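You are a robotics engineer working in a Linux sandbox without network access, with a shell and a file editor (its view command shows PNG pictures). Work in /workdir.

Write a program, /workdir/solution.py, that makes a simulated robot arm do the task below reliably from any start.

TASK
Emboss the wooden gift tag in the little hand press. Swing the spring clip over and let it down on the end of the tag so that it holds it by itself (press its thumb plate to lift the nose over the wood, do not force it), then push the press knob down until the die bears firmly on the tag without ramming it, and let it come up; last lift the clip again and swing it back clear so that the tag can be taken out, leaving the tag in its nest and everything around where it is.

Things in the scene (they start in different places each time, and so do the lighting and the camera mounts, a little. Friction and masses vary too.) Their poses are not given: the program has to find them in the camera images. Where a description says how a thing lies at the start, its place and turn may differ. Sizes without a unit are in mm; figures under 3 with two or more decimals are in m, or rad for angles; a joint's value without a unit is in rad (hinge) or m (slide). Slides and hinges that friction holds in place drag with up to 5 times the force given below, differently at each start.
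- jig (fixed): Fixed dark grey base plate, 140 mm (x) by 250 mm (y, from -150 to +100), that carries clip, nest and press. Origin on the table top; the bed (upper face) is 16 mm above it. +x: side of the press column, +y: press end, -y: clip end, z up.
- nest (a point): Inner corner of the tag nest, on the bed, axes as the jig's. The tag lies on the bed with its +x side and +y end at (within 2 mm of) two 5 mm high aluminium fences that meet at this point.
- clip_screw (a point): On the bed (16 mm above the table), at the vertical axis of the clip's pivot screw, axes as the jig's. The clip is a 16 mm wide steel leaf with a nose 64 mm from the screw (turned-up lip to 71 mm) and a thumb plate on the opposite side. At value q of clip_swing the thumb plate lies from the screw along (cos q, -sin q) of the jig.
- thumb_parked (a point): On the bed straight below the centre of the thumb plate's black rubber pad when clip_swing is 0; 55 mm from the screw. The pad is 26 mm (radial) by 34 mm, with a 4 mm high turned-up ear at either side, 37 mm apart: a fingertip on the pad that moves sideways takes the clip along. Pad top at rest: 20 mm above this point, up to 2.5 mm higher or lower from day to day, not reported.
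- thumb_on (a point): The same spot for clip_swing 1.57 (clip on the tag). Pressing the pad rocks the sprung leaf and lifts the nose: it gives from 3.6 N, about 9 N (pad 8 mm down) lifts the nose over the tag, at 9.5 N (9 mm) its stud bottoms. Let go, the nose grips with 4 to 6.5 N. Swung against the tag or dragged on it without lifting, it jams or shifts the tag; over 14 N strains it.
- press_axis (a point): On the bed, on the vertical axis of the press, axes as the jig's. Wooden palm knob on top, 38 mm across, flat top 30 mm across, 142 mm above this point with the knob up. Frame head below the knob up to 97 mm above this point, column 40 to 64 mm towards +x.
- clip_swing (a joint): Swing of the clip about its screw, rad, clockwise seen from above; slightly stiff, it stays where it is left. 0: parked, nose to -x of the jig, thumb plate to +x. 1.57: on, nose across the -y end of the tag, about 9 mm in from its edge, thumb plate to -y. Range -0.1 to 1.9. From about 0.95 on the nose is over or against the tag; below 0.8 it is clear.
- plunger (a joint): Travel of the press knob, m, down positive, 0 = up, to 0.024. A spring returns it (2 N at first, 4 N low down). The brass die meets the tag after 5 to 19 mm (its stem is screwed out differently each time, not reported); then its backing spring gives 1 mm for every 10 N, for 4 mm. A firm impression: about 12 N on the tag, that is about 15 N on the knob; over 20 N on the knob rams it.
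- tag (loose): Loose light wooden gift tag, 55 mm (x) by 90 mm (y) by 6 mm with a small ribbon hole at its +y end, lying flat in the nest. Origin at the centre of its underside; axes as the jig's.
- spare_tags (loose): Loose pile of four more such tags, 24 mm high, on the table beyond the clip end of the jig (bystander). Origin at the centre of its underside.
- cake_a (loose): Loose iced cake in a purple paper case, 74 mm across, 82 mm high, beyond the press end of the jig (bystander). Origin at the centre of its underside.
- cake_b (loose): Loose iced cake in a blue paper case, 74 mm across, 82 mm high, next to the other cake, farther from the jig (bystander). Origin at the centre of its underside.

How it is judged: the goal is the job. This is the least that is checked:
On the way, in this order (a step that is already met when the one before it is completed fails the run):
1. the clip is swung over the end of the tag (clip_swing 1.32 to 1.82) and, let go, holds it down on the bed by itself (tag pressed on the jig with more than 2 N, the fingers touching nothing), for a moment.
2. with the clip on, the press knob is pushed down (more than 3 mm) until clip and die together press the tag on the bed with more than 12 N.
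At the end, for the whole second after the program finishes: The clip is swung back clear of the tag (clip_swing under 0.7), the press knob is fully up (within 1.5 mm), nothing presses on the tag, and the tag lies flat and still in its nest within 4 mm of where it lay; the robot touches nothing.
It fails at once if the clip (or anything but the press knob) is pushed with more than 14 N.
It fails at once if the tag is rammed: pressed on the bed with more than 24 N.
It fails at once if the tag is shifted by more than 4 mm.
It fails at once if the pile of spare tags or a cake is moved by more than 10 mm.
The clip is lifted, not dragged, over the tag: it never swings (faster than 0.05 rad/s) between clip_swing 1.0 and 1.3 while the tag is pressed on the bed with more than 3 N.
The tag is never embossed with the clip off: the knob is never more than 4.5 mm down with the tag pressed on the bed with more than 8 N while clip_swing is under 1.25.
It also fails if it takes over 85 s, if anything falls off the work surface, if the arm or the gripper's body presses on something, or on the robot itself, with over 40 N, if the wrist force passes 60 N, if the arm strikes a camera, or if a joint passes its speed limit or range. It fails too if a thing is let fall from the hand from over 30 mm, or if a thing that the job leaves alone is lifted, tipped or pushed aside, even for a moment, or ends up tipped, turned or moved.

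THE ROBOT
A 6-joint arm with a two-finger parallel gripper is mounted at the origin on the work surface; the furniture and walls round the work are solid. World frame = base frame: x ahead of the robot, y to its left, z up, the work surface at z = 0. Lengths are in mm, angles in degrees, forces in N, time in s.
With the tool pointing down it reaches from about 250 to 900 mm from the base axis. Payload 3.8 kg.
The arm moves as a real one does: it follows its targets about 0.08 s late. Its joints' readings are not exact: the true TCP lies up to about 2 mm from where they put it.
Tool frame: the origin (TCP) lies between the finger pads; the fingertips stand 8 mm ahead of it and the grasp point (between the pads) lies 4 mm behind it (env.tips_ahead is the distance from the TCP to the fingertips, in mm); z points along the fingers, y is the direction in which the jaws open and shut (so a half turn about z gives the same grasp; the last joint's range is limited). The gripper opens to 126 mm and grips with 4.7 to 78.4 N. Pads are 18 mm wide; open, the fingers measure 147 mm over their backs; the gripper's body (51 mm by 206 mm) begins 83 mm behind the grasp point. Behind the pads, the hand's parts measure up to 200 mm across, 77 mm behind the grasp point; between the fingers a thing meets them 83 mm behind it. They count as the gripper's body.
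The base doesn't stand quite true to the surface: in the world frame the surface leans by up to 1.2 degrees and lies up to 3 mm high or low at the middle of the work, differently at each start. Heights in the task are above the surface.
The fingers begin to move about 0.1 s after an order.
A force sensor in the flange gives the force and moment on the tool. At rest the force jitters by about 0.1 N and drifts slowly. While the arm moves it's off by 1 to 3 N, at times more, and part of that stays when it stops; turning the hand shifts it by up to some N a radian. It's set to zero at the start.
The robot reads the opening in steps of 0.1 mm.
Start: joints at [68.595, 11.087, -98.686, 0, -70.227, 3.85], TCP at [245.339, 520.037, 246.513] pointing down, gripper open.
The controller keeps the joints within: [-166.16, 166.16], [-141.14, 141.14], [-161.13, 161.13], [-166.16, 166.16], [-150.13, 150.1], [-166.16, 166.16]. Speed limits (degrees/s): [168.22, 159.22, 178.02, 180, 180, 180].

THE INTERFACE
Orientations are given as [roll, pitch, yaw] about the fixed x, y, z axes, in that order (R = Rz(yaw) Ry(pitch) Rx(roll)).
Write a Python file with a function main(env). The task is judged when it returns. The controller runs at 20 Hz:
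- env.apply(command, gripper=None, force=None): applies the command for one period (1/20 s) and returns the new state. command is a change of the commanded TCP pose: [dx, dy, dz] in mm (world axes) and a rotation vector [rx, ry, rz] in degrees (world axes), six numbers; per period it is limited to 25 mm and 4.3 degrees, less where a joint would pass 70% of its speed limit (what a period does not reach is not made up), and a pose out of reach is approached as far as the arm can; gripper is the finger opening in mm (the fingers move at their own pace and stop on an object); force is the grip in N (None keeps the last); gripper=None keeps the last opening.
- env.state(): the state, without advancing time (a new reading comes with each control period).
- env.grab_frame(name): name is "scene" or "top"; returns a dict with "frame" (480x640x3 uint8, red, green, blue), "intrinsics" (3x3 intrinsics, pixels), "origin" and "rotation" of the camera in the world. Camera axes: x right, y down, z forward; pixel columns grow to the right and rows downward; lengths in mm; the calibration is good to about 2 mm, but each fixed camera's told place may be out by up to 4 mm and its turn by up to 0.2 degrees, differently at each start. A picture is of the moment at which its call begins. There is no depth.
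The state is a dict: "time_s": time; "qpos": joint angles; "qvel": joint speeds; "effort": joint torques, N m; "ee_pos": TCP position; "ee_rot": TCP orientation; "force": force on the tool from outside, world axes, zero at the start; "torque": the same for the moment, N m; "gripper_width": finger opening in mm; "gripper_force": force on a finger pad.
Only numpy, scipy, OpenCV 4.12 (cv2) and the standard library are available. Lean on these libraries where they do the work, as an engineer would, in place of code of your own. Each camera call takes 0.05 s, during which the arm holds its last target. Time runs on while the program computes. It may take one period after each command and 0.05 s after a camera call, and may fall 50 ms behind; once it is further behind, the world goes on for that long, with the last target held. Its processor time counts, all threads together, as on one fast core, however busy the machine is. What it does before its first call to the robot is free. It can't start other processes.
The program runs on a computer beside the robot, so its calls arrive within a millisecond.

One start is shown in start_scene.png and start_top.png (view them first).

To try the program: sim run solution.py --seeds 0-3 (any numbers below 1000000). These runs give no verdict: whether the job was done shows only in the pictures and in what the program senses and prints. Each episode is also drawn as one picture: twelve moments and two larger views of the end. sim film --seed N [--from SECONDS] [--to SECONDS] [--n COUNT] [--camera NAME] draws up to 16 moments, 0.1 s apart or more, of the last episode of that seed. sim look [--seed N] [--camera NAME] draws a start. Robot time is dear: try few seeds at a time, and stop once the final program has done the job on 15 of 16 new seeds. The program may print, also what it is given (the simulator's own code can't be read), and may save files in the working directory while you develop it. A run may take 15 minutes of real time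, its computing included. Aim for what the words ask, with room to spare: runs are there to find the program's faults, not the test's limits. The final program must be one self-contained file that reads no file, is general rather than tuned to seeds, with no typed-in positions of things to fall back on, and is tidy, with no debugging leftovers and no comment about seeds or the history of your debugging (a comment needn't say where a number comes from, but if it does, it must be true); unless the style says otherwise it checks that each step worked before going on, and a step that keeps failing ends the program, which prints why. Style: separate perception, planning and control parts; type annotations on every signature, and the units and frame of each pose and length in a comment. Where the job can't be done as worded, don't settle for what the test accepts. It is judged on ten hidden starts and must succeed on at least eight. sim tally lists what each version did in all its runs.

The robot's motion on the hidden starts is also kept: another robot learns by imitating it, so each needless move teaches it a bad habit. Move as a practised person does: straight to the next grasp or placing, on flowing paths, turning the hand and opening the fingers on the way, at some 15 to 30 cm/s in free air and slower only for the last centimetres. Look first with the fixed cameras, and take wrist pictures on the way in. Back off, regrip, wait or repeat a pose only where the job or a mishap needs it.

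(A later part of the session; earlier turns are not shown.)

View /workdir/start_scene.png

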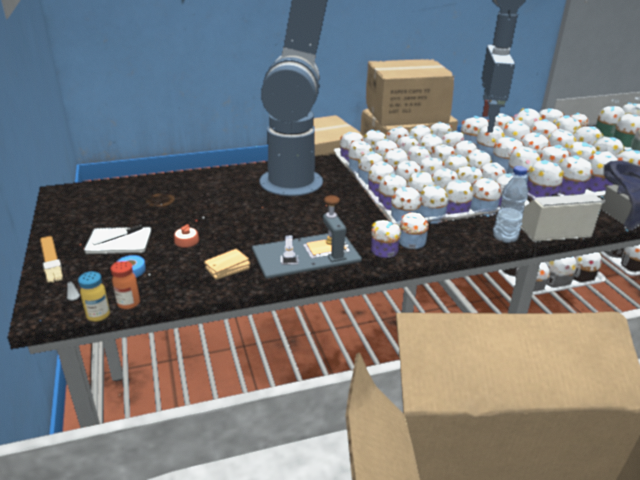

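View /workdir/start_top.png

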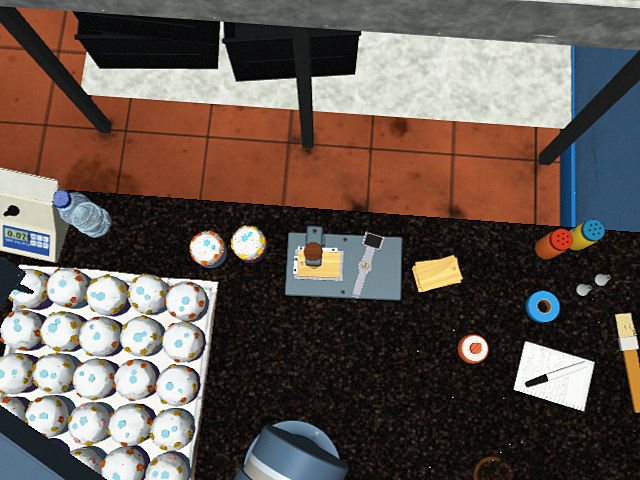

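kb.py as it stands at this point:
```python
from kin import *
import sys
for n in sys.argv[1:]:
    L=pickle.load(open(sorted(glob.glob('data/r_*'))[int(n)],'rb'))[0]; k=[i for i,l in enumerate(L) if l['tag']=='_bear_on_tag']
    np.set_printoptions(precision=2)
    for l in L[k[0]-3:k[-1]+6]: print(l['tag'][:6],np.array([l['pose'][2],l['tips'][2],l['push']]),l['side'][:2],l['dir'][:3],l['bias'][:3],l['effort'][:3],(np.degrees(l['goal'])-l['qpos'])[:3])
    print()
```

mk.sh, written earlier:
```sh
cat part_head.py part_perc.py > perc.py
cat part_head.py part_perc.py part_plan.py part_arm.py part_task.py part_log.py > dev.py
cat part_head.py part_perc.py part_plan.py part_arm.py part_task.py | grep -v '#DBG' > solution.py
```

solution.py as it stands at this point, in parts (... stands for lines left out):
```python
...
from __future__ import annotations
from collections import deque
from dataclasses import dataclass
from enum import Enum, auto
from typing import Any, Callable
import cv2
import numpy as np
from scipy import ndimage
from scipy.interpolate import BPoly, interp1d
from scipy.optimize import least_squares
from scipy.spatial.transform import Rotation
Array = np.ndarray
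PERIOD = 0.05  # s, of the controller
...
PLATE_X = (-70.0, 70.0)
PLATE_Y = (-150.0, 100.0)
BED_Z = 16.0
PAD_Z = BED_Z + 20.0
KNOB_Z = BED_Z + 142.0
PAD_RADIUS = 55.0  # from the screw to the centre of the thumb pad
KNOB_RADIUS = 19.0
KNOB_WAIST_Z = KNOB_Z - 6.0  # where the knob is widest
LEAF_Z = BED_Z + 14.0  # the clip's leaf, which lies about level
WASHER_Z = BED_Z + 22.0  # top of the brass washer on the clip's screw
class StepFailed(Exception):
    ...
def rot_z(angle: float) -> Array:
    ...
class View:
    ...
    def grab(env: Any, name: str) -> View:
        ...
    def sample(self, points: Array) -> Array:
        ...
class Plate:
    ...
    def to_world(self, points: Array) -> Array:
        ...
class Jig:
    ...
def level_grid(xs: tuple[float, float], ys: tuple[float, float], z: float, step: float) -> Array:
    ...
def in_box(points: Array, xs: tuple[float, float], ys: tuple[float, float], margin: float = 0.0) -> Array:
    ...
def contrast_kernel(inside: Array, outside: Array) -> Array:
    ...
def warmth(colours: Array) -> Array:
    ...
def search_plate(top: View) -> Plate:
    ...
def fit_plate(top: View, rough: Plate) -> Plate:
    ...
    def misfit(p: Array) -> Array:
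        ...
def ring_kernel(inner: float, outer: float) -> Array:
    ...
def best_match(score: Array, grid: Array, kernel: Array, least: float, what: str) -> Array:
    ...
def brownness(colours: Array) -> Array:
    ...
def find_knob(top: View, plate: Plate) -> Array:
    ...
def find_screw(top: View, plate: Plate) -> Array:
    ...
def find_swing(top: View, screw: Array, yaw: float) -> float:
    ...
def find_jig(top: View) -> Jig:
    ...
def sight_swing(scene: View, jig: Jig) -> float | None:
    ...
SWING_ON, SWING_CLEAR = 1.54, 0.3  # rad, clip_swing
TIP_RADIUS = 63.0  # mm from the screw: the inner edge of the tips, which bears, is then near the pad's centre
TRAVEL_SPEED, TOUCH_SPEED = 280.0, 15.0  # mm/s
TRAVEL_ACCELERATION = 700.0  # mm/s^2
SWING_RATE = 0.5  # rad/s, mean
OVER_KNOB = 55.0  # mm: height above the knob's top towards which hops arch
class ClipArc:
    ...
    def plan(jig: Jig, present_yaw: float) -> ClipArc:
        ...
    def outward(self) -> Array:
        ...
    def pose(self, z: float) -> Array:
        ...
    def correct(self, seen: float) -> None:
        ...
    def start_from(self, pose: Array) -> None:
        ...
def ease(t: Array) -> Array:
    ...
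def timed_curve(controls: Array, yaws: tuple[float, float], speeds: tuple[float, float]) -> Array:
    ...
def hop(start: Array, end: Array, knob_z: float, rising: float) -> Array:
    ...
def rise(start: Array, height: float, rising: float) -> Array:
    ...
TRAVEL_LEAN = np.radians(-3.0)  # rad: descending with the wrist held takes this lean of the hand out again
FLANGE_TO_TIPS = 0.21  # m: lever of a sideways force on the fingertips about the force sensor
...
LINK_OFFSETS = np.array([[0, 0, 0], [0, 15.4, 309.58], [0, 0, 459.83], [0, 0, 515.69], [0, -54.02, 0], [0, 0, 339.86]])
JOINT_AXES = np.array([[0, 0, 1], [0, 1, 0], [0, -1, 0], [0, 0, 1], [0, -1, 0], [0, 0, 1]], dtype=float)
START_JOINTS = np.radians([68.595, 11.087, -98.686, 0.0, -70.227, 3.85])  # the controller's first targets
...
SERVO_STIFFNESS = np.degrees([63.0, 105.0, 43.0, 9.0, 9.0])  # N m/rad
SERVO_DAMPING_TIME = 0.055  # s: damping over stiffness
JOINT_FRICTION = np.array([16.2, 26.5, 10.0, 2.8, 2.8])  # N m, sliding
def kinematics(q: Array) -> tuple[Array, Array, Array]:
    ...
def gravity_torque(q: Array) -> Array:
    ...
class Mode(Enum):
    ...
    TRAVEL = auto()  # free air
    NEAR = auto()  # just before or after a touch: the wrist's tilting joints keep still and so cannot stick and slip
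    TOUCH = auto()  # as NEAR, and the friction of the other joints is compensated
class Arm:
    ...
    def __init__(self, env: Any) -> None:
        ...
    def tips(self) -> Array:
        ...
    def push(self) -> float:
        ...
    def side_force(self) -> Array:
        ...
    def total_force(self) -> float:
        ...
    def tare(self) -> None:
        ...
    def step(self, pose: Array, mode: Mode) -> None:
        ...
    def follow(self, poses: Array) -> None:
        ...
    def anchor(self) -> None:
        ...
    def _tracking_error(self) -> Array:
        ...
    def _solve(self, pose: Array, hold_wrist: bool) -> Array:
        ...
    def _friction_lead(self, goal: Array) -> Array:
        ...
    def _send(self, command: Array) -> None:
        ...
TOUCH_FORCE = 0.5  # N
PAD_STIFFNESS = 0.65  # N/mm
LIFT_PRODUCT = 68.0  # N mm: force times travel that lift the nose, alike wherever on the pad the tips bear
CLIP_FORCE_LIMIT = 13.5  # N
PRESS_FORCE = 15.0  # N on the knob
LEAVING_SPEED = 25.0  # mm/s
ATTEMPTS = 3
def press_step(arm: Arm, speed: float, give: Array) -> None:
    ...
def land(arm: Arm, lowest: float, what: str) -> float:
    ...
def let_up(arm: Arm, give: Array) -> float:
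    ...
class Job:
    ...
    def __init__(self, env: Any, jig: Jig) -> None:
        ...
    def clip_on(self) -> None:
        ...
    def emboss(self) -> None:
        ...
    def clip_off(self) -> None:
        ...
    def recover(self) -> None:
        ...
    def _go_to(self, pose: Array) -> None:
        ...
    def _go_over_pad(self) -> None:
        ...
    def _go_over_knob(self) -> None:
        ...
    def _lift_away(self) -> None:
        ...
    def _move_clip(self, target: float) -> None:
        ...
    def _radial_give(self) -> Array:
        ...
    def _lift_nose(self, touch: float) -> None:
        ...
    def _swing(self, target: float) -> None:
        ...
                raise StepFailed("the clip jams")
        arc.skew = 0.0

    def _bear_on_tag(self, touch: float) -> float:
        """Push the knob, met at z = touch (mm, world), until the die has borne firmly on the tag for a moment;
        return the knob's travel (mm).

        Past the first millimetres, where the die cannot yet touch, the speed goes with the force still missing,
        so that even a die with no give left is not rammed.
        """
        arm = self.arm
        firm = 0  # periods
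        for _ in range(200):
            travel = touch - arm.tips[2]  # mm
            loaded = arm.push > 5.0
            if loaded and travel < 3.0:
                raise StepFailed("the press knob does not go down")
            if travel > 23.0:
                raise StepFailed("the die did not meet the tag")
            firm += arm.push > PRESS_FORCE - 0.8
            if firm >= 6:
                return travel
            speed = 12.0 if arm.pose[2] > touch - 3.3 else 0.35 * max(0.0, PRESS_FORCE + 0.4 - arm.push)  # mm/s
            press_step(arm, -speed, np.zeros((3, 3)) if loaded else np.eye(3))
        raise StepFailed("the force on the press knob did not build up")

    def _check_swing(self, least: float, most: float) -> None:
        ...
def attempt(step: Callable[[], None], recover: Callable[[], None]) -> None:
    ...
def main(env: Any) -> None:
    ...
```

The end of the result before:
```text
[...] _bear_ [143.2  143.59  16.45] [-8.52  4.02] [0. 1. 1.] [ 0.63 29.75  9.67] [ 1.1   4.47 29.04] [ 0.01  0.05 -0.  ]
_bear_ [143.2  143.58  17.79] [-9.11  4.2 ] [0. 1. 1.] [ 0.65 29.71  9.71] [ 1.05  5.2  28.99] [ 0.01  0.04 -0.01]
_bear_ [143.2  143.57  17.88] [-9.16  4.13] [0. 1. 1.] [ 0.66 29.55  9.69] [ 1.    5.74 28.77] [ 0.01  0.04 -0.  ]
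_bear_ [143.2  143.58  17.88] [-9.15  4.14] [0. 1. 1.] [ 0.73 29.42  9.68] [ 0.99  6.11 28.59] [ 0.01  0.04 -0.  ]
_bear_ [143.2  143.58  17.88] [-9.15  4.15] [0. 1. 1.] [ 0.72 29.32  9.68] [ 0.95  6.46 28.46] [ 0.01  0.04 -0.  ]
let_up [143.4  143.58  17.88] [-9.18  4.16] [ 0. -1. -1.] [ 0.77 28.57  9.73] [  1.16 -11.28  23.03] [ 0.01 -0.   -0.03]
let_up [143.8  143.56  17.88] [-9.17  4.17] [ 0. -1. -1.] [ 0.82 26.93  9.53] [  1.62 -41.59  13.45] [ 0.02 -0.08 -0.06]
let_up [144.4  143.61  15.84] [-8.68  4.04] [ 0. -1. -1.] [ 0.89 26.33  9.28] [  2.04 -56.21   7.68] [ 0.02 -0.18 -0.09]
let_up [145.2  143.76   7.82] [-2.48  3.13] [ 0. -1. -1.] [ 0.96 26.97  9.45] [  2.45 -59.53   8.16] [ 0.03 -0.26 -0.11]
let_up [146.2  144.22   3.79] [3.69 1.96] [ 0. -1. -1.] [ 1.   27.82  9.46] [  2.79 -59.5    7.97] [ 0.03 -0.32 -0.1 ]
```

```bash
cd /workdir; python3 - <<'E'
s=open('part_task.py').read()
s=s.replace("loaded = arm.push > 5.0","loaded = arm.push > 4.5  # more than the return spring takes")
s=s.replace('''            speed = 12.0 if arm.pose[2] > touch - 3.3 else 0.35 * max(0.0, PRESS_FORCE + 0.4 - arm.push)  # mm/s
            press_step(arm, -speed, np.zeros((3, 3)) if loaded else np.eye(3))
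''','''            if loaded:
                press_step(arm, -np.clip(0.35 * (PRESS_FORCE + 0.4 - arm.push), 0.0, 1.5), np.zeros((3, 3)))
            else:
                press_step(arm, -12.0 if arm.pose[2] > touch - 3.3 else -4.0, np.eye(3))
''').replace('''where the die cannot yet touch, the speed goes with the force still missing,
        so that even a die with no give left is not rammed.''','''where the die cannot yet touch, the knob goes so slowly that even a die
        with little give is not rammed.''')
open('part_task.py','w').write(s)
E
sh mk.sh; sim run solution.py --seeds 10; awk 'length>120' solution.py; cat solution.py
```

```text
seed 10: ran (23.46 s, 0.06 s of it while the program computed)
  peaks (forces smoothed over 0.04 s; joint_speed as a share of its limit): {'wrist_N': 21.0, 'joint_speed': 0.24}
  printed:
    Clip swung with 8.4 N on its pad, 10.5 N at most in all.
    The clip stands at 1.60 rad.
    Knob pushed 16.4 mm down, with 21.1 N at most in all.
    Clip swung with 8.4 N on its pad, 8.8 N at most in all.
    The clip stands at 0.26 rad.
    The tag is embossed and the clip is clear.
seed 10 drawn, picture: /workdir/pics/film_37_10.png
1 run
"""Emboss a gift tag: swing the clip on, push the press knob, swing the clip off.

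Lengths are in mm, forces in N, times in s and angles in rad unless a comment says otherwise.
Frames: "world" is the robot's base frame; "jig" has its origin on the table under the jig,
+x towards the press column, +y towards the press end, z up.
"""
from __future__ import annotations

from collections import deque
from dataclasses import dataclass
from enum import Enum, auto
from typing import Any, Callable

import cv2
import numpy as np
from scipy import ndimage
from scipy.interpolate import BPoly, interp1d
from scipy.optimize import least_squares
from scipy.spatial.transform import Rotation

Array = np.ndarray

PERIOD = 0.05  # s, of the controller

# The jig; mm, jig frame.
PLATE_X = (-70.0, 70.0)
PLATE_Y = (-150.0, 100.0)
BED_Z = 16.0
PAD_Z = BED_Z + 20.0
KNOB_Z = BED_Z + 142.0
PAD_RADIUS = 55.0  # from the screw to the centre of the thumb pad
KNOB_RADIUS = 19.0
KNOB_WAIST_Z = KNOB_Z - 6.0  # where the knob is widest
LEAF_Z = BED_Z + 14.0  # the clip's leaf, which lies about level
WASHER_Z = BED_Z + 22.0  # top of the brass washer on the clip's screw


class StepFailed(Exception):
    """A step did not work; the message says why."""


def rot_z(angle: float) -> Array:
    """Rotation matrix for a turn (rad) about the vertical."""
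    return Rotation.from_euler("z", angle).as_matrix()


# ---------------------------------------------------------------- perception

@dataclass
class View:
    """One picture with its camera."""

    image: Array  # float RGB
    intrinsics: Array  # pixels
    origin: Array  # mm, world
    rotation: Array  # camera axes in the world

    @staticmethod
    def grab(env: Any, name: str) -> View:
        shot = env.grab_frame(name)
        return View(shot["frame"].astype(np.float32), np.asarray(shot["intrinsics"]), np.asarray(shot["origin"]),
                    Rotation.from_euler("xyz", shot["rotation"], degrees=True).as_matrix())

    def sample(self, points: Array) -> Array:
        """Colours seen at a 2-D array of points (mm, world)."""
        rays = (points - self.origin) @ (self.rotation @ self.intrinsics.T)
        pixels = (rays[..., :2] / rays[..., 2:]).astype(np.float32)
        return cv2.remap(self.image, pixels, None, cv2.INTER_LINEAR)


@dataclass
class Plate:
    """Pose of the jig frame."""

    origin: Array  # mm, world
    yaw: float  # rad, about world z

    def to_world(self, points: Array) -> Array:
        """Points in mm, from the jig frame to the world."""
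        return points @ rot_z(self.yaw).T + self.origin


@dataclass
class Jig:
    """What the job needs to know of the jig."""

    yaw: float  # rad, about world z
    screw: Array  # mm, world: the clip's axis at the height of the pad top
    knob: Array  # mm, world: centre of the knob's top
    swing: float  # rad, clip_swing as found


def level_grid(xs: tuple[float, float], ys: tuple[float, float], z: float, step: float) -> Array:
    """Horizontal grid of points (mm, in the frame of the limits given); rows run along x."""
    x, y = np.meshgrid(np.arange(xs[0], xs[1] + step / 2, step), np.arange(ys[0], ys[1] + step / 2, step),
                       indexing="ij")
    return np.stack([x, y, np.full_like(x, z)], axis=-1)


def in_box(points: Array, xs: tuple[float, float], ys: tuple[float, float], margin: float = 0.0) -> Array:
    """Which points lie in a rectangle grown by a margin (all mm, one frame)."""
    x, y = points[..., 0], points[..., 1]
    return (x > xs[0] - margin) & (x < xs[1] + margin) & (y > ys[0] - margin) & (y < ys[1] + margin)


def contrast_kernel(inside: Array, outside: Array) -> Array:
    """Filter that gives the mean over one mask less the mean over another."""
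    return (inside / inside.sum() - outside / outside.sum()).astype(np.float32)


def warmth(colours: Array) -> Array:
    """Red less blue: high on wood and brass, near zero on the greys."""
    return colours[..., 0] - colours[..., 2]


def search_plate(top: View) -> Plate:
    """Rough jig pose: the grey rectangle on the dark table, with the wooden tag towards its +y end."""
    step = 5.0  # mm
    area = level_grid((100.0, 900.0), (-600.0, 600.0), BED_Z, step)  # mm, world: the arm's reach
    colours = top.sample(area)
    light = np.clip((colours[..., 2] - 40.0) / 40.0, 0.0, 1.0)
    window = level_grid((-165.0, 165.0), (-165.0, 165.0), 0.0, step)  # mm, about the plate's centre
    middle = np.array([0.0, np.mean(PLATE_Y), 0.0])  # mm, jig
    best, best_score = None, 0.6
    for yaw in np.radians(np.arange(-90.0, 90.0, 4.0)):
        local = window @ rot_z(yaw) + middle
        inside = in_box(local, PLATE_X, PLATE_Y)
        response = cv2.filter2D(light, -1, contrast_kernel(inside, in_box(local, PLATE_X, PLATE_Y, 15.0) & ~inside))
        _, score, _, (column, row) = cv2.minMaxLoc(response)
        if score > best_score:
            best, best_score = (area[row, column] * [1, 1, 0], yaw), score
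    if best is None:
        raise StepFailed("the jig's base plate is not in the top picture")
    centre, yaw = best
    press_end = level_grid(PLATE_X, (0.0, PLATE_Y[1]), BED_Z, step)  # mm, jig
    ways = [Plate(centre - rot_z(turn) @ middle, turn) for turn in (yaw, yaw - np.copysign(np.pi, yaw))]
    return max(ways, key=lambda plate: warmth(top.sample(plate.to_world(press_end))).mean())


def fit_plate(top: View, rough: Plate) -> Plate:
    """Jig pose fitted to the four edges of the plate."""
    offsets = np.arange(-12.0, 12.1, 0.25)  # mm, outwards across an edge
    corners = np.array([[PLATE_X[i], PLATE_Y[j], BED_Z] for i, j in ((0, 0), (1, 0), (1, 1), (0, 1))])  # mm, jig
    nominal, normals, found = [], [], []
    for start, end in zip(corners, np.roll(corners, -1, axis=0)):
        normal = np.cross(end - start, [0, 0, 1]) / np.linalg.norm(end - start)
        along = np.linspace(start, end, 44)[4:-4]
        blue = top.sample(rough.to_world(along[:, None] + offsets[:, None] * normal))[..., 2]
        fall = ndimage.gaussian_filter1d(np.minimum(blue, np.median(blue[:, 0])), 4, axis=1, order=1)
        found.append(rough.to_world(along + offsets[fall.argmin(axis=1), None] * normal))
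        nominal.append(along)
        normals.append(np.tile(normal, (len(along), 1)))
    nominal, normals, found = map(np.concatenate, (nominal, normals, found))

    def misfit(p: Array) -> Array:
        """Edge errors (mm) for p = x, y (mm, world), yaw (rad) and an inset (mm) for the bevel."""
        return (((found - [p[0], p[1], 0.0]) @ rot_z(p[2]) - nominal) * normals).sum(axis=1) + p[3]

    fit = least_squares(misfit, [*rough.origin[:2], rough.yaw, 0.0], loss="soft_l1", f_scale=0.5)
    if np.median(np.abs(fit.fun)) > 1.5:
        raise StepFailed("the edges seen do not fit the jig's base plate")
    return Plate(np.array([fit.x[0], fit.x[1], 0.0]), float(fit.x[2]))


def ring_kernel(inner: float, outer: float) -> Array:
    """Filter on a 1 mm grid that answers to a ring (radii in mm; inner 0 for a disc)."""
    reach = outer + 4.0
    radius = np.linalg.norm(level_grid((-reach, reach), (-reach, reach), 0.0, 1.0), axis=-1)
    inside = (radius >= inner) & (radius <= outer)
    return contrast_kernel(inside, (radius <= reach) & ~inside)


def best_match(score: Array, grid: Array, kernel: Array, least: float, what: str) -> Array:
    """The point of a grid (mm, world) where a filter answers most strongly to the scores on it."""
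    response = cv2.filter2D(score, -1, kernel)
    _, peak, _, (column, row) = cv2.minMaxLoc(response)
    if peak < least:
        raise StepFailed(f"the {what} is not to be seen")
    labels, _ = ndimage.label(response > 0.8 * peak)
    weights = (response - 0.8 * peak) * (labels == labels[row, column])
    return np.average(grid.reshape(-1, 3), axis=0, weights=weights.ravel())


def brownness(colours: Array) -> Array:
    """1 on the knob's dark wood, 0 on the light tag and on the greys."""
    red, green = colours[..., 0], colours[..., 1]
    return np.clip(((red - green) / (red + 30.0) - 0.15) / 0.15, 0.0, 1.0)


def find_knob(top: View, plate: Plate) -> Array:
    """Centre of the knob (mm, world) as the top camera sees it."""
    grid = plate.to_world(level_grid((-45.0, 45.0), (-20.0, PLATE_Y[1]), KNOB_WAIST_Z, 1.0))
    return best_match(brownness(top.sample(grid)), grid, ring_kernel(0.0, KNOB_RADIUS), 0.4, "press knob")


def find_screw(top: View, plate: Plate) -> Array:
    """Centre of the brass washer on the clip's screw (mm, world) as the top camera sees it."""
    grid = plate.to_world(level_grid((-45.0, 45.0), (PLATE_Y[0], -30.0), WASHER_Z, 1.0))
    return best_match(warmth(top.sample(grid)), grid, ring_kernel(5.0, 9.0), 15.0, "clip's screw")


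def find_swing(top: View, screw: Array, yaw: float) -> float:
    """clip_swing (rad), from the black pad between its bright ears; screw in mm, world, yaw of the jig in rad."""
    swings = np.arange(-0.3, 2.1, 0.01)
    # mm, from the screw, +x towards the pad
    patch = level_grid((PAD_RADIUS - 9.0, PAD_RADIUS + 9.0), (-21.0, 21.0), 0.0, 1.5).reshape(-1, 3)
    turns = Rotation.from_euler("z", (yaw - swings)[:, None]).as_matrix()
    grey = top.sample(patch @ turns.transpose(0, 2, 1) + [screw[0], screw[1], PAD_Z]).mean(axis=-1)
    left, right = patch[:, 1] > 17.0, patch[:, 1] < -17.0
    ears = np.sqrt(grey[:, left].mean(axis=1) * grey[:, right].mean(axis=1))
    contrast = ears - grey[:, np.abs(patch[:, 1]) < 16.0].mean(axis=1)
    if contrast.max() < 30.0:
        raise StepFailed("the clip's thumb pad is not to be seen")
    return float(swings[contrast.argmax()])


def find_jig(top: View) -> Jig:
    """Locate screw, knob and thumb pad in the top picture."""
    plate = fit_plate(top, search_plate(top))
    screw, knob = find_screw(top, plate), find_knob(top, plate)
    return Jig(plate.yaw, np.array([*screw[:2], PAD_Z]), np.array([*knob[:2], KNOB_Z]),
               find_swing(top, screw, plate.yaw))


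def sight_swing(scene: View, jig: Jig) -> float | None:
    """clip_swing (rad) from the line of the bright leaf in the scene picture, which the arm does not hide."""
    leaf = level_grid((-52.0, 36.0), (-16.0, 16.0), LEAF_Z - PAD_Z, 4.0)  # mm, from jig.screw, +x towards the pad
    leaf = leaf[np.abs(leaf[:, 0, 0]) > 14.0]  # without the hub
    on_leaf, beside = np.abs(leaf[0, :, 1]) < 6.0, np.abs(leaf[0, :, 1]) > 14.0
    swings = np.arange(-0.2, 2.0, 0.02)
    turned = leaf.reshape(-1, 3) @ Rotation.from_euler("z", (swings - jig.yaw)[:, None]).as_matrix()
    best, best_contrast = None, 25.0
    for doubt in level_grid((-30.0, 30.0), (-12.0, 12.0), 0.0, 4.0).reshape(-1, 3):  # mm, world: calibration error
        blue = scene.sample(turned + jig.screw + doubt)[..., 2].reshape(len(swings), *leaf.shape[:2])
        contrast = (blue[..., on_leaf].mean(axis=2) - blue[..., beside].mean(axis=2)).mean(axis=1)
        if contrast.max() > best_contrast:
            best, best_contrast = float(swings[contrast.argmax()]), contrast.max()
    return best


# ---------------------------------------------------------------- planning
# A pose is [x, y, z (mm, world) of the shut fingertips, hand yaw (rad, about world z)], the hand pointing down.

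SWING_ON, SWING_CLEAR = 1.54, 0.3  # rad, clip_swing
TIP_RADIUS = 63.0  # mm from the screw: the inner edge of the tips, which bears, is then near the pad's centre
TRAVEL_SPEED, TOUCH_SPEED = 280.0, 15.0  # mm/s
TRAVEL_ACCELERATION = 700.0  # mm/s^2
SWING_RATE = 0.5  # rad/s, mean
OVER_KNOB = 55.0  # mm: height above the knob's top towards which hops arch


@dataclass
class ClipArc:
    """The way of the fingertips round the clip's screw; the swing corrects it by feel."""

    centre: Array  # mm, world (x, y)
    jig_yaw: float  # rad, about world z
    hand_yaw: float  # rad, about world z, for clip_swing 0: jaws in line with the leaf
    swing: float  # rad, clip_swing now
    radius: float = TIP_RADIUS  # mm
    drift: float = 0.0  # mm of radius per rad of swing
    skew: float = 0.0  # rad of swing by which the tips landed beside the planned spot

    @staticmethod
    def plan(jig: Jig, present_yaw: float) -> ClipArc:
        """Of the two ways of turning the hand, take the one nearer to its present yaw (rad) at mid swing."""
        yaw = jig.yaw + np.pi / 2
        yaw += np.pi * np.round((present_yaw - (yaw - SWING_ON / 2)) / np.pi)
        return ClipArc(jig.screw[:2], jig.yaw, yaw, jig.swing)

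    @property
    def outward(self) -> Array:
        """Unit vector (world) from the screw to the tips."""
        return rot_z(self.jig_yaw - self.swing - self.skew)[:, 0]

    def pose(self, z: float) -> Array:
        """Pose over the pad with the tips at height z (mm, world)."""
        return np.array([*(self.centre + self.radius * self.outward[:2]), z, self.hand_yaw - self.swing])

    def correct(self, seen: float) -> None:
        """Take in the clip_swing (rad) seen in a picture. A small difference is an error of the plan, and the pad
        is still where the tips left it; a large one means that the clip is somewhere else."""
        if abs(seen - self.swing) < 0.3:
            self.jig_yaw += seen - self.swing
            self.hand_yaw += seen - self.swing
        else:
            self.radius = TIP_RADIUS
        self.swing = seen

    def start_from(self, pose: Array) -> None:
        """Lay the arc through the pose at which the tips rest on the pad."""
        x, y, _ = np.append(pose[:2] - self.centre, 0.0) @ rot_z(self.jig_yaw - self.swing)
        self.radius, self.skew = float(np.hypot(x, y)), -float(np.arctan2(y, x))


def ease(t: Array) -> Array:
    """Smooth rise from 0 to 1 as t goes from 0 to 1."""
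    return t * t * (3.0 - 2.0 * t)


def timed_curve(controls: Array, yaws: tuple[float, float], speeds: tuple[float, float]) -> Array:
    """One pose a period along a Bezier curve (control points in mm, world), given the yaw (rad) and the speed
    (mm/s) at its two ends."""
    points = BPoly(controls[:, None], [0.0, 1.0])(np.linspace(0.0, 1.0, 400))
    lengths = np.linalg.norm(np.diff(points, axis=0), axis=1)
    way = np.append(0.0, np.cumsum(lengths))  # mm
    speed = np.sqrt(np.minimum(speeds[0] ** 2 + 2 * TRAVEL_ACCELERATION * way,
                               speeds[1] ** 2 + 2 * TRAVEL_ACCELERATION * (way[-1] - way))).clip(max=TRAVEL_SPEED)
    times = np.append(0.0, np.cumsum(2 * lengths / (speed[1:] + speed[:-1])))
    ticks = np.linspace(0.0, times[-1], int(np.ceil(times[-1] / PERIOD)) + 1)[1:]
< truncated lines 322-398 >
...servos' integrators hold
        self.moment_zero = np.zeros(3)  # N m, world
        self.peak_force = 0.0  # N: largest force on the tips since the last tare
        self.moments: deque[Array] = deque(maxlen=7)  # N m, world: the latest readings

    @property
    def tips(self) -> Array:
        """Measured place of the fingertips (mm, world)."""
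        return self.state["ee_pos"] - [0.0, 0.0, self.env.tips_ahead]

    @property
    def push(self) -> float:
        """Force (N) with which the tips press, from the two finger pads: unlike the wrist's, it does not drift."""
        return 2.0 * float(self.state["gripper_force"])

    @property
    def side_force(self) -> Array:
        """Level force on the fingertips (N, world), from the wrist's moment, which drifts less than its force."""
        torque = self.state["torque"] - self.moment_zero
        return np.array([-torque[1], torque[0], 0.0]) / FLANGE_TO_TIPS

    @property
    def total_force(self) -> float:
        """Size of the whole force (N) on the fingertips."""
        return float(np.hypot(self.push, np.linalg.norm(self.side_force)))

    def tare(self) -> None:
        """Take the moment read in the last periods, mostly spent touching nothing, as zero."""
        self.moment_zero = np.median(self.moments, axis=0)
        self.peak_force = 0.0

    def step(self, pose: Array, mode: Mode) -> None:
        """Head for a pose for one period."""
        goal = self._solve(pose, hold_wrist=mode is not Mode.TRAVEL)
        if mode is Mode.TOUCH:
            self.lead += 0.5 * (self._friction_lead(goal) - self.lead)  # a sudden change would kick the joint
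        else:
            self.lead *= 0.85  # in free air the servos' integrators take over
            self.direction[:] = 0.0
        self._send(goal + np.append(self.lead, 0.0))
        self.goals = self.goals[1:] + [goal]
        self.rising = max(0.0, (pose[2] - self.pose[2]) / PERIOD)
        self.pose = np.array(pose, dtype=float)

    def follow(self, poses: Array) -> None:
        """Run through free air, one pose a period."""
        start = self.pose
        for pose in poses:
            leaving = np.linalg.norm(pose[:3] - start[:3]) < 12.0
            arriving = np.linalg.norm(pose[:3] - poses[-1, :3]) < 20.0
            self.step(pose, Mode.NEAR if leaving or arriving else Mode.TRAVEL)

    def anchor(self) -> None:
        """Accept the present tracking error, so that it is not made up against what the tips touch."""
        error = np.append(self._tracking_error(), 0.0)
        self.pose[:3] -= kinematics(self.goals[-1])[2] @ error
        self.goals = [goal - error for goal in self.goals]
        self.lead += error[:5]

    def _tracking_error(self) -> Array:
        """How far (rad) joints 1 to 5 fall short of their goals, allowing for the arm's lag."""
        return (0.6 * self.goals[0] + 0.4 * self.goals[1] - np.radians(self.state["qpos"]))[:5]

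    def _solve(self, pose: Array, hold_wrist: bool) -> Array:
        """Joint angles (rad) for a pose; unless it is held, the wrist eases to the lean for travel."""
        q = self.goals[-1].copy()
        lean = 0.85 * (q[1] - q[2] - q[4] - np.pi) + 0.15 * TRAVEL_LEAN  # rad
        for _ in range(3):
            if not hold_wrist:
                q[4] = q[1] - q[2] - np.pi - lean
            position, rotation, jacobian = kinematics(q)
            columns = jacobian[:, :3] + (0.0 if hold_wrist else np.outer(jacobian[:, 4], [0, 1, -1]))
            q[:3] += np.linalg.solve(columns, pose[:3] - position - rotation[:, 2] * self.env.tips_ahead)
        q[5] = q[0] - pose[3]
        return q

    def _friction_lead(self, goal: Array) -> Array:
        """How far (rad) the targets of joints 1 to 5 must lead for the joints to follow to the next goal (rad)."""
        driven = np.arange(5) < 3
        error = self._tracking_error() * driven
        wanted = (goal - self.goals[-1])[:5] + 0.3 * error
        moving = (np.abs(self.joint_step[:5]) > np.radians(0.004)) & (self.joint_step[:5] * wanted > 0)
        asked = (moving | (np.abs(wanted) > np.radians(0.012))) & driven
        self.direction = np.where(asked, np.sign(wanted), self.direction)
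        load = -kinematics(goal)[2][2, :5] * 1e-3 * self.load  # N m
        torque = JOINT_FRICTION * self.direction + load
        return (torque - self.servo_bias) / SERVO_STIFFNESS + 0.5 * error

    def _send(self, command: Array) -> None:
        """Apply joint targets (rad) for one period and update the estimates."""
        (old, old_turn, _), (new, new_turn, _) = kinematics(self.command), kinematics(command)
        turn = Rotation.from_matrix(new_turn @ old_turn.T).as_rotvec(degrees=True)
        before = np.radians(self.state["qpos"])
        self.state = self.env.apply([*(new - old), *turn], gripper=0.0)
        q = np.radians(self.state["qpos"])
        self.joint_step = q - before
        stretch = (self.command + command) / 2 - q - SERVO_DAMPING_TIME * self.joint_step / PERIOD  # rad
        bias = self.state["effort"][:5] - gravity_torque(q) - SERVO_STIFFNESS * stretch[:5]
        self.servo_bias += 0.25 * (bias - self.servo_bias)
        self.command = command
        self.load = min(self.push, self.load + 0.3, 9.0)  # slow to rise, so that the arm yields to a hard stop
        self.peak_force = max(self.peak_force, self.total_force)
        self.moments.append(np.array(self.state["torque"]))


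# ---------------------------------------------------------------- control: the steps of the job

TOUCH_FORCE = 0.5  # N
PAD_STIFFNESS = 0.65  # N/mm
LIFT_PRODUCT = 68.0  # N mm: force times travel that lift the nose, alike wherever on the pad the tips bear
CLIP_FORCE_LIMIT = 13.5  # N
PRESS_FORCE = 15.0  # N on the knob
LEAVING_SPEED = 25.0  # mm/s
ATTEMPTS = 3


def press_step(arm: Arm, speed: float, give: Array) -> None:
    """One period in contact at an upward speed (mm/s), yielding to side forces of over 2 N along the directions
    that the projection matrix give (world) lets through."""
    side = give @ arm.side_force
    excess = side * max(0.0, 1.0 - 2.0 / (np.linalg.norm(side) + 1e-6))  # N
    arm.step(arm.pose + np.append(0.015 * excess + [0.0, 0.0, speed * PERIOD], 0.0), Mode.TOUCH)


def land(arm: Arm, lowest: float, what: str) -> float:
    """Go down until the tips touch, no farther than z = lowest; return the height of the touch (both mm, world)."""
    while arm.pose[2] > lowest:
        before = arm.tips[2]
        arm.step(arm.pose - [0.0, 0.0, TOUCH_SPEED * PERIOD, 0.0], Mode.NEAR)
        if arm.push > TOUCH_FORCE:
            arm.tare()
            arm.anchor()
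            return (before + arm.tips[2]) / 2
    raise StepFailed(f"the fingertips did not meet the {what}")


def let_up(arm: Arm, give: Array) -> float:
    """Let a sprung part come up under the tips, yielding as in press_step; return the height (mm, world) at which
    they come free."""
    highest = arm.pose[2] + 30.0  # mm, world
    while arm.push > TOUCH_FORCE and arm.pose[2] < highest:
        press_step(arm, min(arm.rising + 4.0, LEAVING_SPEED), give)
    return float(arm.tips[2])


class Job:
    """The three steps, with what has been learnt of the clip by feel."""

    def __init__(self, env: Any, jig: Jig) -> None:
        self.env, self.jig, self.arm = env, jig, Arm(env)
        self.arc = ClipArc.plan(jig, self.arm.pose[3])
        self.over_pad = jig.screw[2] + 14.0  # mm, world: height from which the tips feel for the pad
        self.lift_force: float | None = None  # N that were found to hold the nose up

    def clip_on(self) -> None:
        """Set the clip down on the tag; ends over the knob."""
        self._go_over_pad()
        self._move_clip(SWING_ON)
        self._go_over_knob()
        self._check_swing(1.34, 1.8)

    def emboss(self) -> None:
        """Push the knob down firmly and let it come up."""
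        self._go_over_knob()
        touch = land(self.arm, self.jig.knob[2] - 15.0, "press knob")
        try:
            travel = self._bear_on_tag(touch)
        finally:
            free = let_up(self.arm, np.eye(3))
        if free < touch - 1.5:
            raise StepFailed("the press knob has not come up")
        print(f"Knob pushed {travel:.1f} mm down, with {self.arm.peak_force:.1f} N at most in all.")

    def clip_off(self) -> None:
        """Swing the clip clear of the tag; ends with the hand lifted away."""
        self._go_over_pad()
        self._move_clip(SWING_CLEAR)
        self._lift_away()
        self._check_swing(-0.2, 0.6)

    def recover(self) -> None:
        """After a mishap, get clear and see where the clip is."""
        if self.arm.pose[2] < self.over_pad + 30.0:
            self._lift_away()
        seen = sight_swing(View.grab(self.env, "scene"), self.jig)
        if seen is not None:
            self.arc.correct(seen)
        self.arc.drift = self.arc.skew = 0.0

    def _go_to(self, pose: Array) -> None:
        """Hop to a pose unless the hand is there."""
        if np.linalg.norm(pose[:3] - self.arm.pose[:3]) > 1.0:
            self.arm.follow(hop(self.arm.pose, pose, self.jig.knob[2], self.arm.rising))

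    def _go_over_pad(self) -> None:
        """Hop to just above the thumb pad."""
        self._go_to(self.arc.pose(self.over_pad))

    def _go_over_knob(self) -> None:
        """Hop to just above the knob, without turning the hand."""
        self._go_to(np.append(self.jig.knob + [0.0, 0.0, 11.0], self.arm.pose[3]))

    def _lift_away(self) -> None:
        """Lift the hand well clear of the clip."""
        self.arm.follow(rise(self.arm.pose, 70.0, self.arm.rising))

    def _move_clip(self, target: float) -> None:
        """From over the pad: press it, swing the clip to a target (rad) and let it down."""
        touch = land(self.arm, self.jig.screw[2] - 18.0, "thumb pad")
        try:
            self._lift_nose(touch)
            self._swing(target)
        finally:
            let_up(self.arm, self._radial_give())
        print(f"Clip swung with {self.lift_force:.1f} N on its pad, {self.arm.peak_force:.1f} N at most in all.")

    def _radial_give(self) -> Array:
        """Projection (world) on the line of the leaf, along which the clip cannot yield."""
        return np.outer(self.arc.outward, self.arc.outward)

    def _lift_nose(self, touch: float) -> None:
        """Press the pad, met at z = touch (mm, world), until the nose is up but the stud is still off the bed."""
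        arm = self.arm
        while True:
            if arm.total_force > CLIP_FORCE_LIMIT or arm.tips[2] < touch - 12.0:
                raise StepFailed("what the fingertips pressed did not give like the clip's thumb plate")
            depth = touch - arm.pose[2]  # mm, once the arm has caught up
            force = arm.push + PAD_STIFFNESS * (arm.tips[2] - arm.pose[2])  # N, likewise
            if self.lift_force is None:
                to_go = (LIFT_PRODUCT - force * depth) / (force + PAD_STIFFNESS * depth)  # mm
            else:
                to_go = (self.lift_force - force) / PAD_STIFFNESS
            if to_go < 0.1:
                if self.lift_force is None:
                    self.lift_force, self.over_pad = force, touch + 7.0
                return
            press_step(arm, -np.clip(5.0 * to_go, 3.0, 10.0), self._radial_give())

    def _swing(self, target: float) -> None:
        """Carry the pressed pad round to a target (rad), the hand turning with it.

        The height follows the force on the pad, as the bed may slope, and the radius follows the radial force,
        as the screw's place is known only to some millimetres.
        """
        arm, arc = self.arm, self.arc
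        arc.start_from(arm.pose)
        periods = max(15, round(abs(target - arc.swing) / SWING_RATE / PERIOD))
        for swing in arc.swing + (target - arc.swing) * ease(np.linspace(0.0, 1.0, periods + 1)[1:]):
            turn, pull = swing - arc.swing, float(arm.side_force @ arc.outward)  # rad, N
            arc.drift += 3.0 * pull * turn
            arc.radius += 0.02 * pull + arc.drift * turn
            arc.swing = swing
            arm.step(arc.pose(arm.pose[2] + 0.08 * (arm.push - self.lift_force)), Mode.TOUCH)
            if arm.push < self.lift_force / 2:
                raise StepFailed("the fingertips lost the thumb pad")
            if arm.total_force > CLIP_FORCE_LIMIT:
                raise StepFailed("the clip jams")
        arc.skew = 0.0

    def _bear_on_tag(self, touch: float) -> float:
        """Push the knob, met at z = touch (mm, world), until the die has borne firmly on the tag for a moment;
        return the knob's travel (mm).

        Past the first millimetres, where the die cannot yet touch, the knob goes so slowly that even a die
        with little give is not rammed.
        """
        arm = self.arm
        firm = 0  # periods
        for _ in range(200):
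            travel = touch - arm.tips[2]  # mm
            loaded = arm.push > 4.5  # more than the return spring takes
            if loaded and travel < 3.0:
                raise StepFailed("the press knob does not go down")
            if travel > 23.0:
                raise StepFailed("the die did not meet the tag")
            firm += arm.push > PRESS_FORCE - 0.8
            if firm >= 6:
                return travel
            if loaded:
                press_step(arm, -np.clip(0.35 * (PRESS_FORCE + 0.4 - arm.push), 0.0, 1.5), np.zeros((3, 3)))
            else:
                press_step(arm, -12.0 if arm.pose[2] > touch - 3.3 else -4.0, np.eye(3))
        raise StepFailed("the force on the press knob did not build up")

    def _check_swing(self, least: float, most: float) -> None:
        """Make sure by eye that clip_swing lies in a range (rad)."""
        seen = sight_swing(View.grab(self.env, "scene"), self.jig)
        if seen is None:
            print("The clip cannot be made out in the picture; going by what the fingertips felt.")
        elif not least <= seen <= most:
            raise StepFailed(f"the clip stands at {seen:.2f} rad, not between {least} and {most}")
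        else:
            print(f"The clip stands at {seen:.2f} rad.")


def attempt(step: Callable[[], None], recover: Callable[[], None]) -> None:
    """Run a step, again after a mishap; give up if it keeps failing."""
    for _ in range(ATTEMPTS):
        try:
            step()
            return
        except StepFailed as mishap:
            print(f"{step.__name__}: {mishap}")
            recover()
    raise StepFailed(f"{step.__name__} failed {ATTEMPTS} times")


def main(env: Any) -> None:
    """Look once, then clip, emboss and unclip."""
    try:
        job = Job(env, find_jig(View.grab(env, "top")))
        for step in (job.clip_on, job.emboss, job.clip_off):
            attempt(step, job.recover)
        print("The tag is embossed and the clip is clear.")
    except StepFailed as reason:
        print(f"Stopped: {reason}.")
```

```bash
cd /workdir; python3 - <<'E'
s=open('part_arm.py').read()
s=s.replace('''    def _tracking_error''','''    def halt(self) -> None:
        """Stop where the joints are, without the usual run-on: no longer driven, they are braked by their friction."""
        q = np.radians(self.state["qpos"])
        self.pose[:3] += kinematics(q)[2] @ (q - self.goals[-1])
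        self.goals = [q] * 3
        self.direction[:] = 0.0

    def _tracking_error''')
open('part_arm.py','w').write(s)
s=open('part_task.py').read()
a=s.index("        firm = 0  # periods"); b=s.index("    def _check_swing")
s=s[:a]+'''        growth = 0.0  # N in the last period
        while arm.push + growth < PRESS_FORCE:
            before = arm.push
            loaded = arm.push > 4.5  # more than the return spring takes
            if loaded and arm.tips[2] > touch - 3.0:
                raise StepFailed("the press knob does not go down")
            if arm.pose[2] < touch - 23.5:
                raise StepFailed("the die did not meet the tag")
            if loaded:
                press_step(arm, -1.5, RIGID)
            else:
                press_step(arm, -12.0 if arm.pose[2] > touch - 3.3 else -4.0, YIELDING)
            growth = arm.push - before
        arm.halt()
        for _ in range(5):
            press_step(arm, 0.0, RIGID)
        if arm.push < PRESS_FORCE - 3.0:
            raise StepFailed(f"the knob took only {arm.push:.1f} N")
        return touch - arm.tips[2], arm.push

'''+s[b:]
s=s.replace("touch: float) -> float:\n        \"\"\"Push the knob","touch: float) -> tuple[float, float]:\n        \"\"\"Push the knob").replace("return the knob's travel (mm).","return the knob's travel (mm) and the force on it (N).")
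s=s.replace("travel = self._bear_on_tag","travel, force = self._bear_on_tag").replace("let_up(self.arm, np.eye(3))","let_up(self.arm, YIELDING)").replace("mm down, with {self.arm.peak_force:.1f} N at most","mm down with {force:.1f} N, {self.arm.peak_force:.1f} N at most")
s=s.replace("ATTEMPTS = 3\n","ATTEMPTS = 3\nRIGID, YIELDING = np.zeros((3, 3)), np.eye(3)  # give for press_step: in no direction, in every direction\n")
open('part_task.py','w').write(s)
E
sh mk.sh; for s in 10 11 3; do sim run dev.py --seeds $s | grep -v -e drawn -e '1 run' -e printed; done;  python3 kb.py -3 | tail -22; python3 kb.py -1 | tail -32 | cut -c1-70
```

```text
seed 10: ran (23.76 s, 0.06 s of it while the program computed)
  peaks (forces smoothed over 0.04 s; joint_speed as a share of its limit): {'wrist_N': 18.49, 'joint_speed': 0.24}
    Clip swung with 8.4 N on its pad, 10.7 N at most in all.
    The clip stands at 1.60 rad.
    Knob pushed 16.4 mm down with 16.5 N, 18.6 N at most in all.
    Clip swung with 8.4 N on its pad, 9.5 N at most in all.
    The clip stands at 0.26 rad.
    The tag is embossed and the clip is clear.
seed 11: ran (23.56 s, 0.06 s of it while the program computed)
  peaks (forces smoothed over 0.04 s; joint_speed as a share of its limit): {'wrist_N': 16.11, 'joint_speed': 0.24}
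    Clip swung with 8.9 N on its pad, 10.1 N at most in all.
    The clip stands at 1.58 rad.
    Knob pushed 15.9 mm down with 15.5 N, 16.3 N at most in all.
    Clip swung with 8.9 N on its pad, 9.9 N at most in all.
    The clip stands at 0.28 rad.
    The tag is embossed and the clip is clear.
seed 3: ran (25.76 s, 0.06 s of it while the program computed)
  peaks (forces smoothed over 0.04 s; joint_speed as a share of its limit): {'wrist_N': 17.05, 'joint_speed': 0.28}
    Clip swung with 8.4 N on its pad, 9.3 N at most in all.
    The clip stands at 1.56 rad.
    Knob pushed 18.8 mm down with 15.1 N, 17.5 N at most in all.
    Clip swung with 8.4 N on its pad, 9.8 N at most in all.
    The clip stands at 0.26 rad.
    The tag is embossed and the clip is clear.
_bear_ [144.21 144.49   3.42] [-0.79  2.37] [0. 1. 1.] [ 0.41 29.73  9.6 ] [ 1.08  0.99 30.62] [0.01 0.06 0.03]
_bear_ [144.01 144.29   3.44] [-0.74  2.39] [0. 1. 1.] [ 0.52 29.72  9.58] [ 1.11  0.98 30.6 ] [0.01 0.06 0.03]
_bear_ [143.81 144.11   4.83] [-1.24  2.71] [0. 1. 1.] [ 0.59 29.76  9.59] [ 1.15  1.21 30.42] [0.01 0.06 0.02]
_bear_ [143.74 143.96   6.17] [-2.21  2.89] [0. 1. 1.] [ 0.66 29.78  9.57] [ 1.13  0.95 30.12] [0.01 0.04 0.02]
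_bear_ [143.66 143.84   7.23] [-2.91  3.04] [0. 1. 1.] [ 0.76 29.84  9.59] [ 1.06  1.01 30.03] [0.01 0.03 0.01]
_bear_ [143.59 143.76   7.94] [-3.19  3.14] [0. 1. 1.] [ 0.77 29.87  9.6 ] [ 0.99  1.81 29.99] [0.01 0.03 0.01]
_bear_ [143.51 143.71   8.44] [-3.35  3.22] [0. 1. 1.] [ 0.81 29.81  9.61] [ 0.92  2.47 29.88] [0.01 0.03 0.01]
_bear_ [143.44 143.64   9.51] [-3.57  3.34] [0. 1. 1.] [ 0.82 29.8   9.59] [ 0.88  2.91 29.75] [0.01 0.04 0.01]
_bear_ [143.36 143.65  11.4 ] [-4.66  3.54] [0. 1. 1.] [ 0.86 29.62  9.62] [ 0.86  3.62 29.41] [0.01 0.04 0.01]
_bear_ [143.29 143.61  13.13] [-5.83  3.72] [0. 1. 1.] [ 0.87 29.59  9.62] [ 0.82  4.37 29.22] [0.01 0.05 0.01]
_bear_ [143.21 143.6   15.33] [-6.99  3.94] [0. 1. 1.] [ 0.88 29.45  9.66] [ 0.79  5.13 29.02] [0.01 0.05 0.  ]
_bear_ [143.61 143.58  16.53] [-7.59  4.02] [0. 0. 0.] [ 0.84 29.23  9.72] [ 0.33 -4.51 26.47] [ 0.   -0.01 -0.  ]
_bear_ [143.61 143.59  16.5 ] [-7.51  4.03] [0. 0. 0.] [ 0.8  28.17  9.64] [ -0.12 -20.14  22.  ] [-0. -0. -0.]
_bear_ [143.61 143.58  16.52] [-7.54  4.01] [0. 0. 0.] [ 0.82 27.62  9.51] [ -0.04 -24.14  19.78] [-0. -0. -0.]
_bear_ [143.61 143.58  16.53] [-7.53  4.01] [0. 0. 0.] [ 0.83 27.54  9.44] [  0.01 -24.53  18.8 ] [-0. -0. -0.]
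_bear_ [143.61 143.58  16.54] [-7.54  4.02] [0. 0. 0.] [ 0.84 27.82  9.44] [  0.01 -24.19  18.37] [-0.   -0.01 -0.  ]
let_up [143.81 143.58  16.53] [-7.53  4.04] [ 0. -1. -1.] [ 0.85 27.79  9.45] [  0.24 -34.14  15.3 ] [ 0.01 -0.05 -0.02]
let_up [144.21 143.58  16.53] [-7.54  4.04] [ 0. -1. -1.] [ 0.92 27.1   9.38] [  0.7  -52.72   9.94] [ 0.01 -0.12 -0.05]
let_up [144.81 143.67   8.7 ] [-5.18  3.36] [ 0. -1. -1.] [ 0.97 27.79  9.35] [  1.09 -57.56   7.66] [ 0.02 -0.2  -0.07]
let_up [145.61 143.95   5.97] [0.56 2.81] [ 0. -1. -1.] [ 1.   28.6   9.46] [  1.44 -58.68   8.48] [ 0.02 -0.26 -0.07]
let_up [146.61 144.53   3.32] [3.34 1.13] [ 0. -1. -1.] [ 0.99 29.27  9.38] [  1.7  -59.04   8.49] [ 0.02 -0.3  -0.06]

_bear_ [138.37 138.79   3.61] [1.53 2.71] [0. 1. 1.] [ 2.89 28.78  7.7
_bear_ [138.17 138.58   3.64] [1.53 2.73] [0. 1. 1.] [ 3.04 28.81  7.7
_bear_ [137.97 138.39   3.66] [1.54 2.81] [1. 1. 1.] [ 3.61 28.82  7.7
_bear_ [137.77 138.18   3.68] [1.53 2.82] [1. 1. 1.] [ 4.8  28.81  7.6
_bear_ [137.57 137.99   4.52] [ 0.4  -0.59] [1. 1. 1.] [ 5.36 28.86  7
_bear_ [137.49 137.83   5.91] [-1.56 -5.46] [1. 1. 1.] [ 6.27 28.91  7
_bear_ [137.42 137.7    6.96] [-2.47 -6.7 ] [1. 1. 1.] [ 7.06 29.02  7
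_bear_ [137.34 137.62   7.63] [-2.8  -6.81] [1. 1. 1.] [ 7.27 29.    7
_bear_ [137.27 137.58   8.09] [-2.96 -6.85] [1. 1. 1.] [ 7.34 28.99  7
_bear_ [137.19 137.52   8.5 ] [-3.03 -6.84] [1. 1. 1.] [ 7.42 28.93  7
_bear_ [137.12 137.47   8.96] [-3.15 -6.9 ] [1. 1. 1.] [ 7.48 28.77  7
_bear_ [137.04 137.41   9.5 ] [-3.32 -6.89] [1. 1. 1.] [ 7.58 28.71  7
_bear_ [136.97 137.34  10.1 ] [-3.56 -6.88] [1. 1. 1.] [ 7.69 28.64  7
_bear_ [136.89 137.27  10.75] [-3.78 -6.9 ] [1. 1. 1.] [ 7.71 28.59  7
_bear_ [136.82 137.18  11.39] [-3.96 -6.89] [1. 1. 1.] [ 7.75 28.56  7
_bear_ [136.74 137.13  12.  ] [-4.16 -6.89] [1. 1. 1.] [ 7.82 28.47  7
_bear_ [136.67 137.04  12.56] [-4.38 -6.88] [1. 1. 1.] [ 7.85 28.49  7
_bear_ [136.59 136.98  13.12] [-4.54 -6.88] [1. 1. 1.] [ 7.85 28.44  7
_bear_ [136.52 136.92  13.68] [-4.69 -6.88] [1. 1. 1.] [ 7.88 28.38  7
_bear_ [136.44 136.86  14.24] [-4.93 -6.84] [1. 1. 1.] [ 7.89 28.36  7
_bear_ [136.37 136.8   14.82] [-5.05 -6.8 ] [1. 1. 1.] [ 7.91 28.25  7
_bear_ [136.82 136.73  15.29] [-5.   -6.85] [0. 0. 0.] [ 7.56 28.29  7
_bear_ [136.82 136.74  15.23] [-5.03 -6.8 ] [0. 0. 0.] [ 6.83 27.36  7
_bear_ [136.82 136.74  15.19] [-5.13 -6.82] [0. 0. 0.] [ 6.22 26.87  7
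_bear_ [136.82 136.74  15.16] [-5.11 -6.77] [0. 0. 0.] [ 6.01 26.79  7
_bear_ [136.82 136.73  15.14] [-5.08 -6.72] [0. 0. 0.] [ 6.05 26.98  7
let_up [137.02 136.75  15.11] [-5.11 -6.74] [ 0. -1. -1.] [ 6.14 26.89
let_up [137.42 136.74  15.09] [-5.11 -6.73] [ 0. -1. -1.] [ 6.19 26.25
let_up [138.02 136.84  14.04] [-5.46 -6.62] [-1. -1. -1.] [ 5.73 26.87
let_up [138.82 137.28  10.24] [-5.26 -6.49] [-1. -1. -1.] [ 4.73 27.71
let_up [139.82 137.84   5.41] [ 0.32 -3.74] [-1. -1. -1.] [ 4.7  28.39
```

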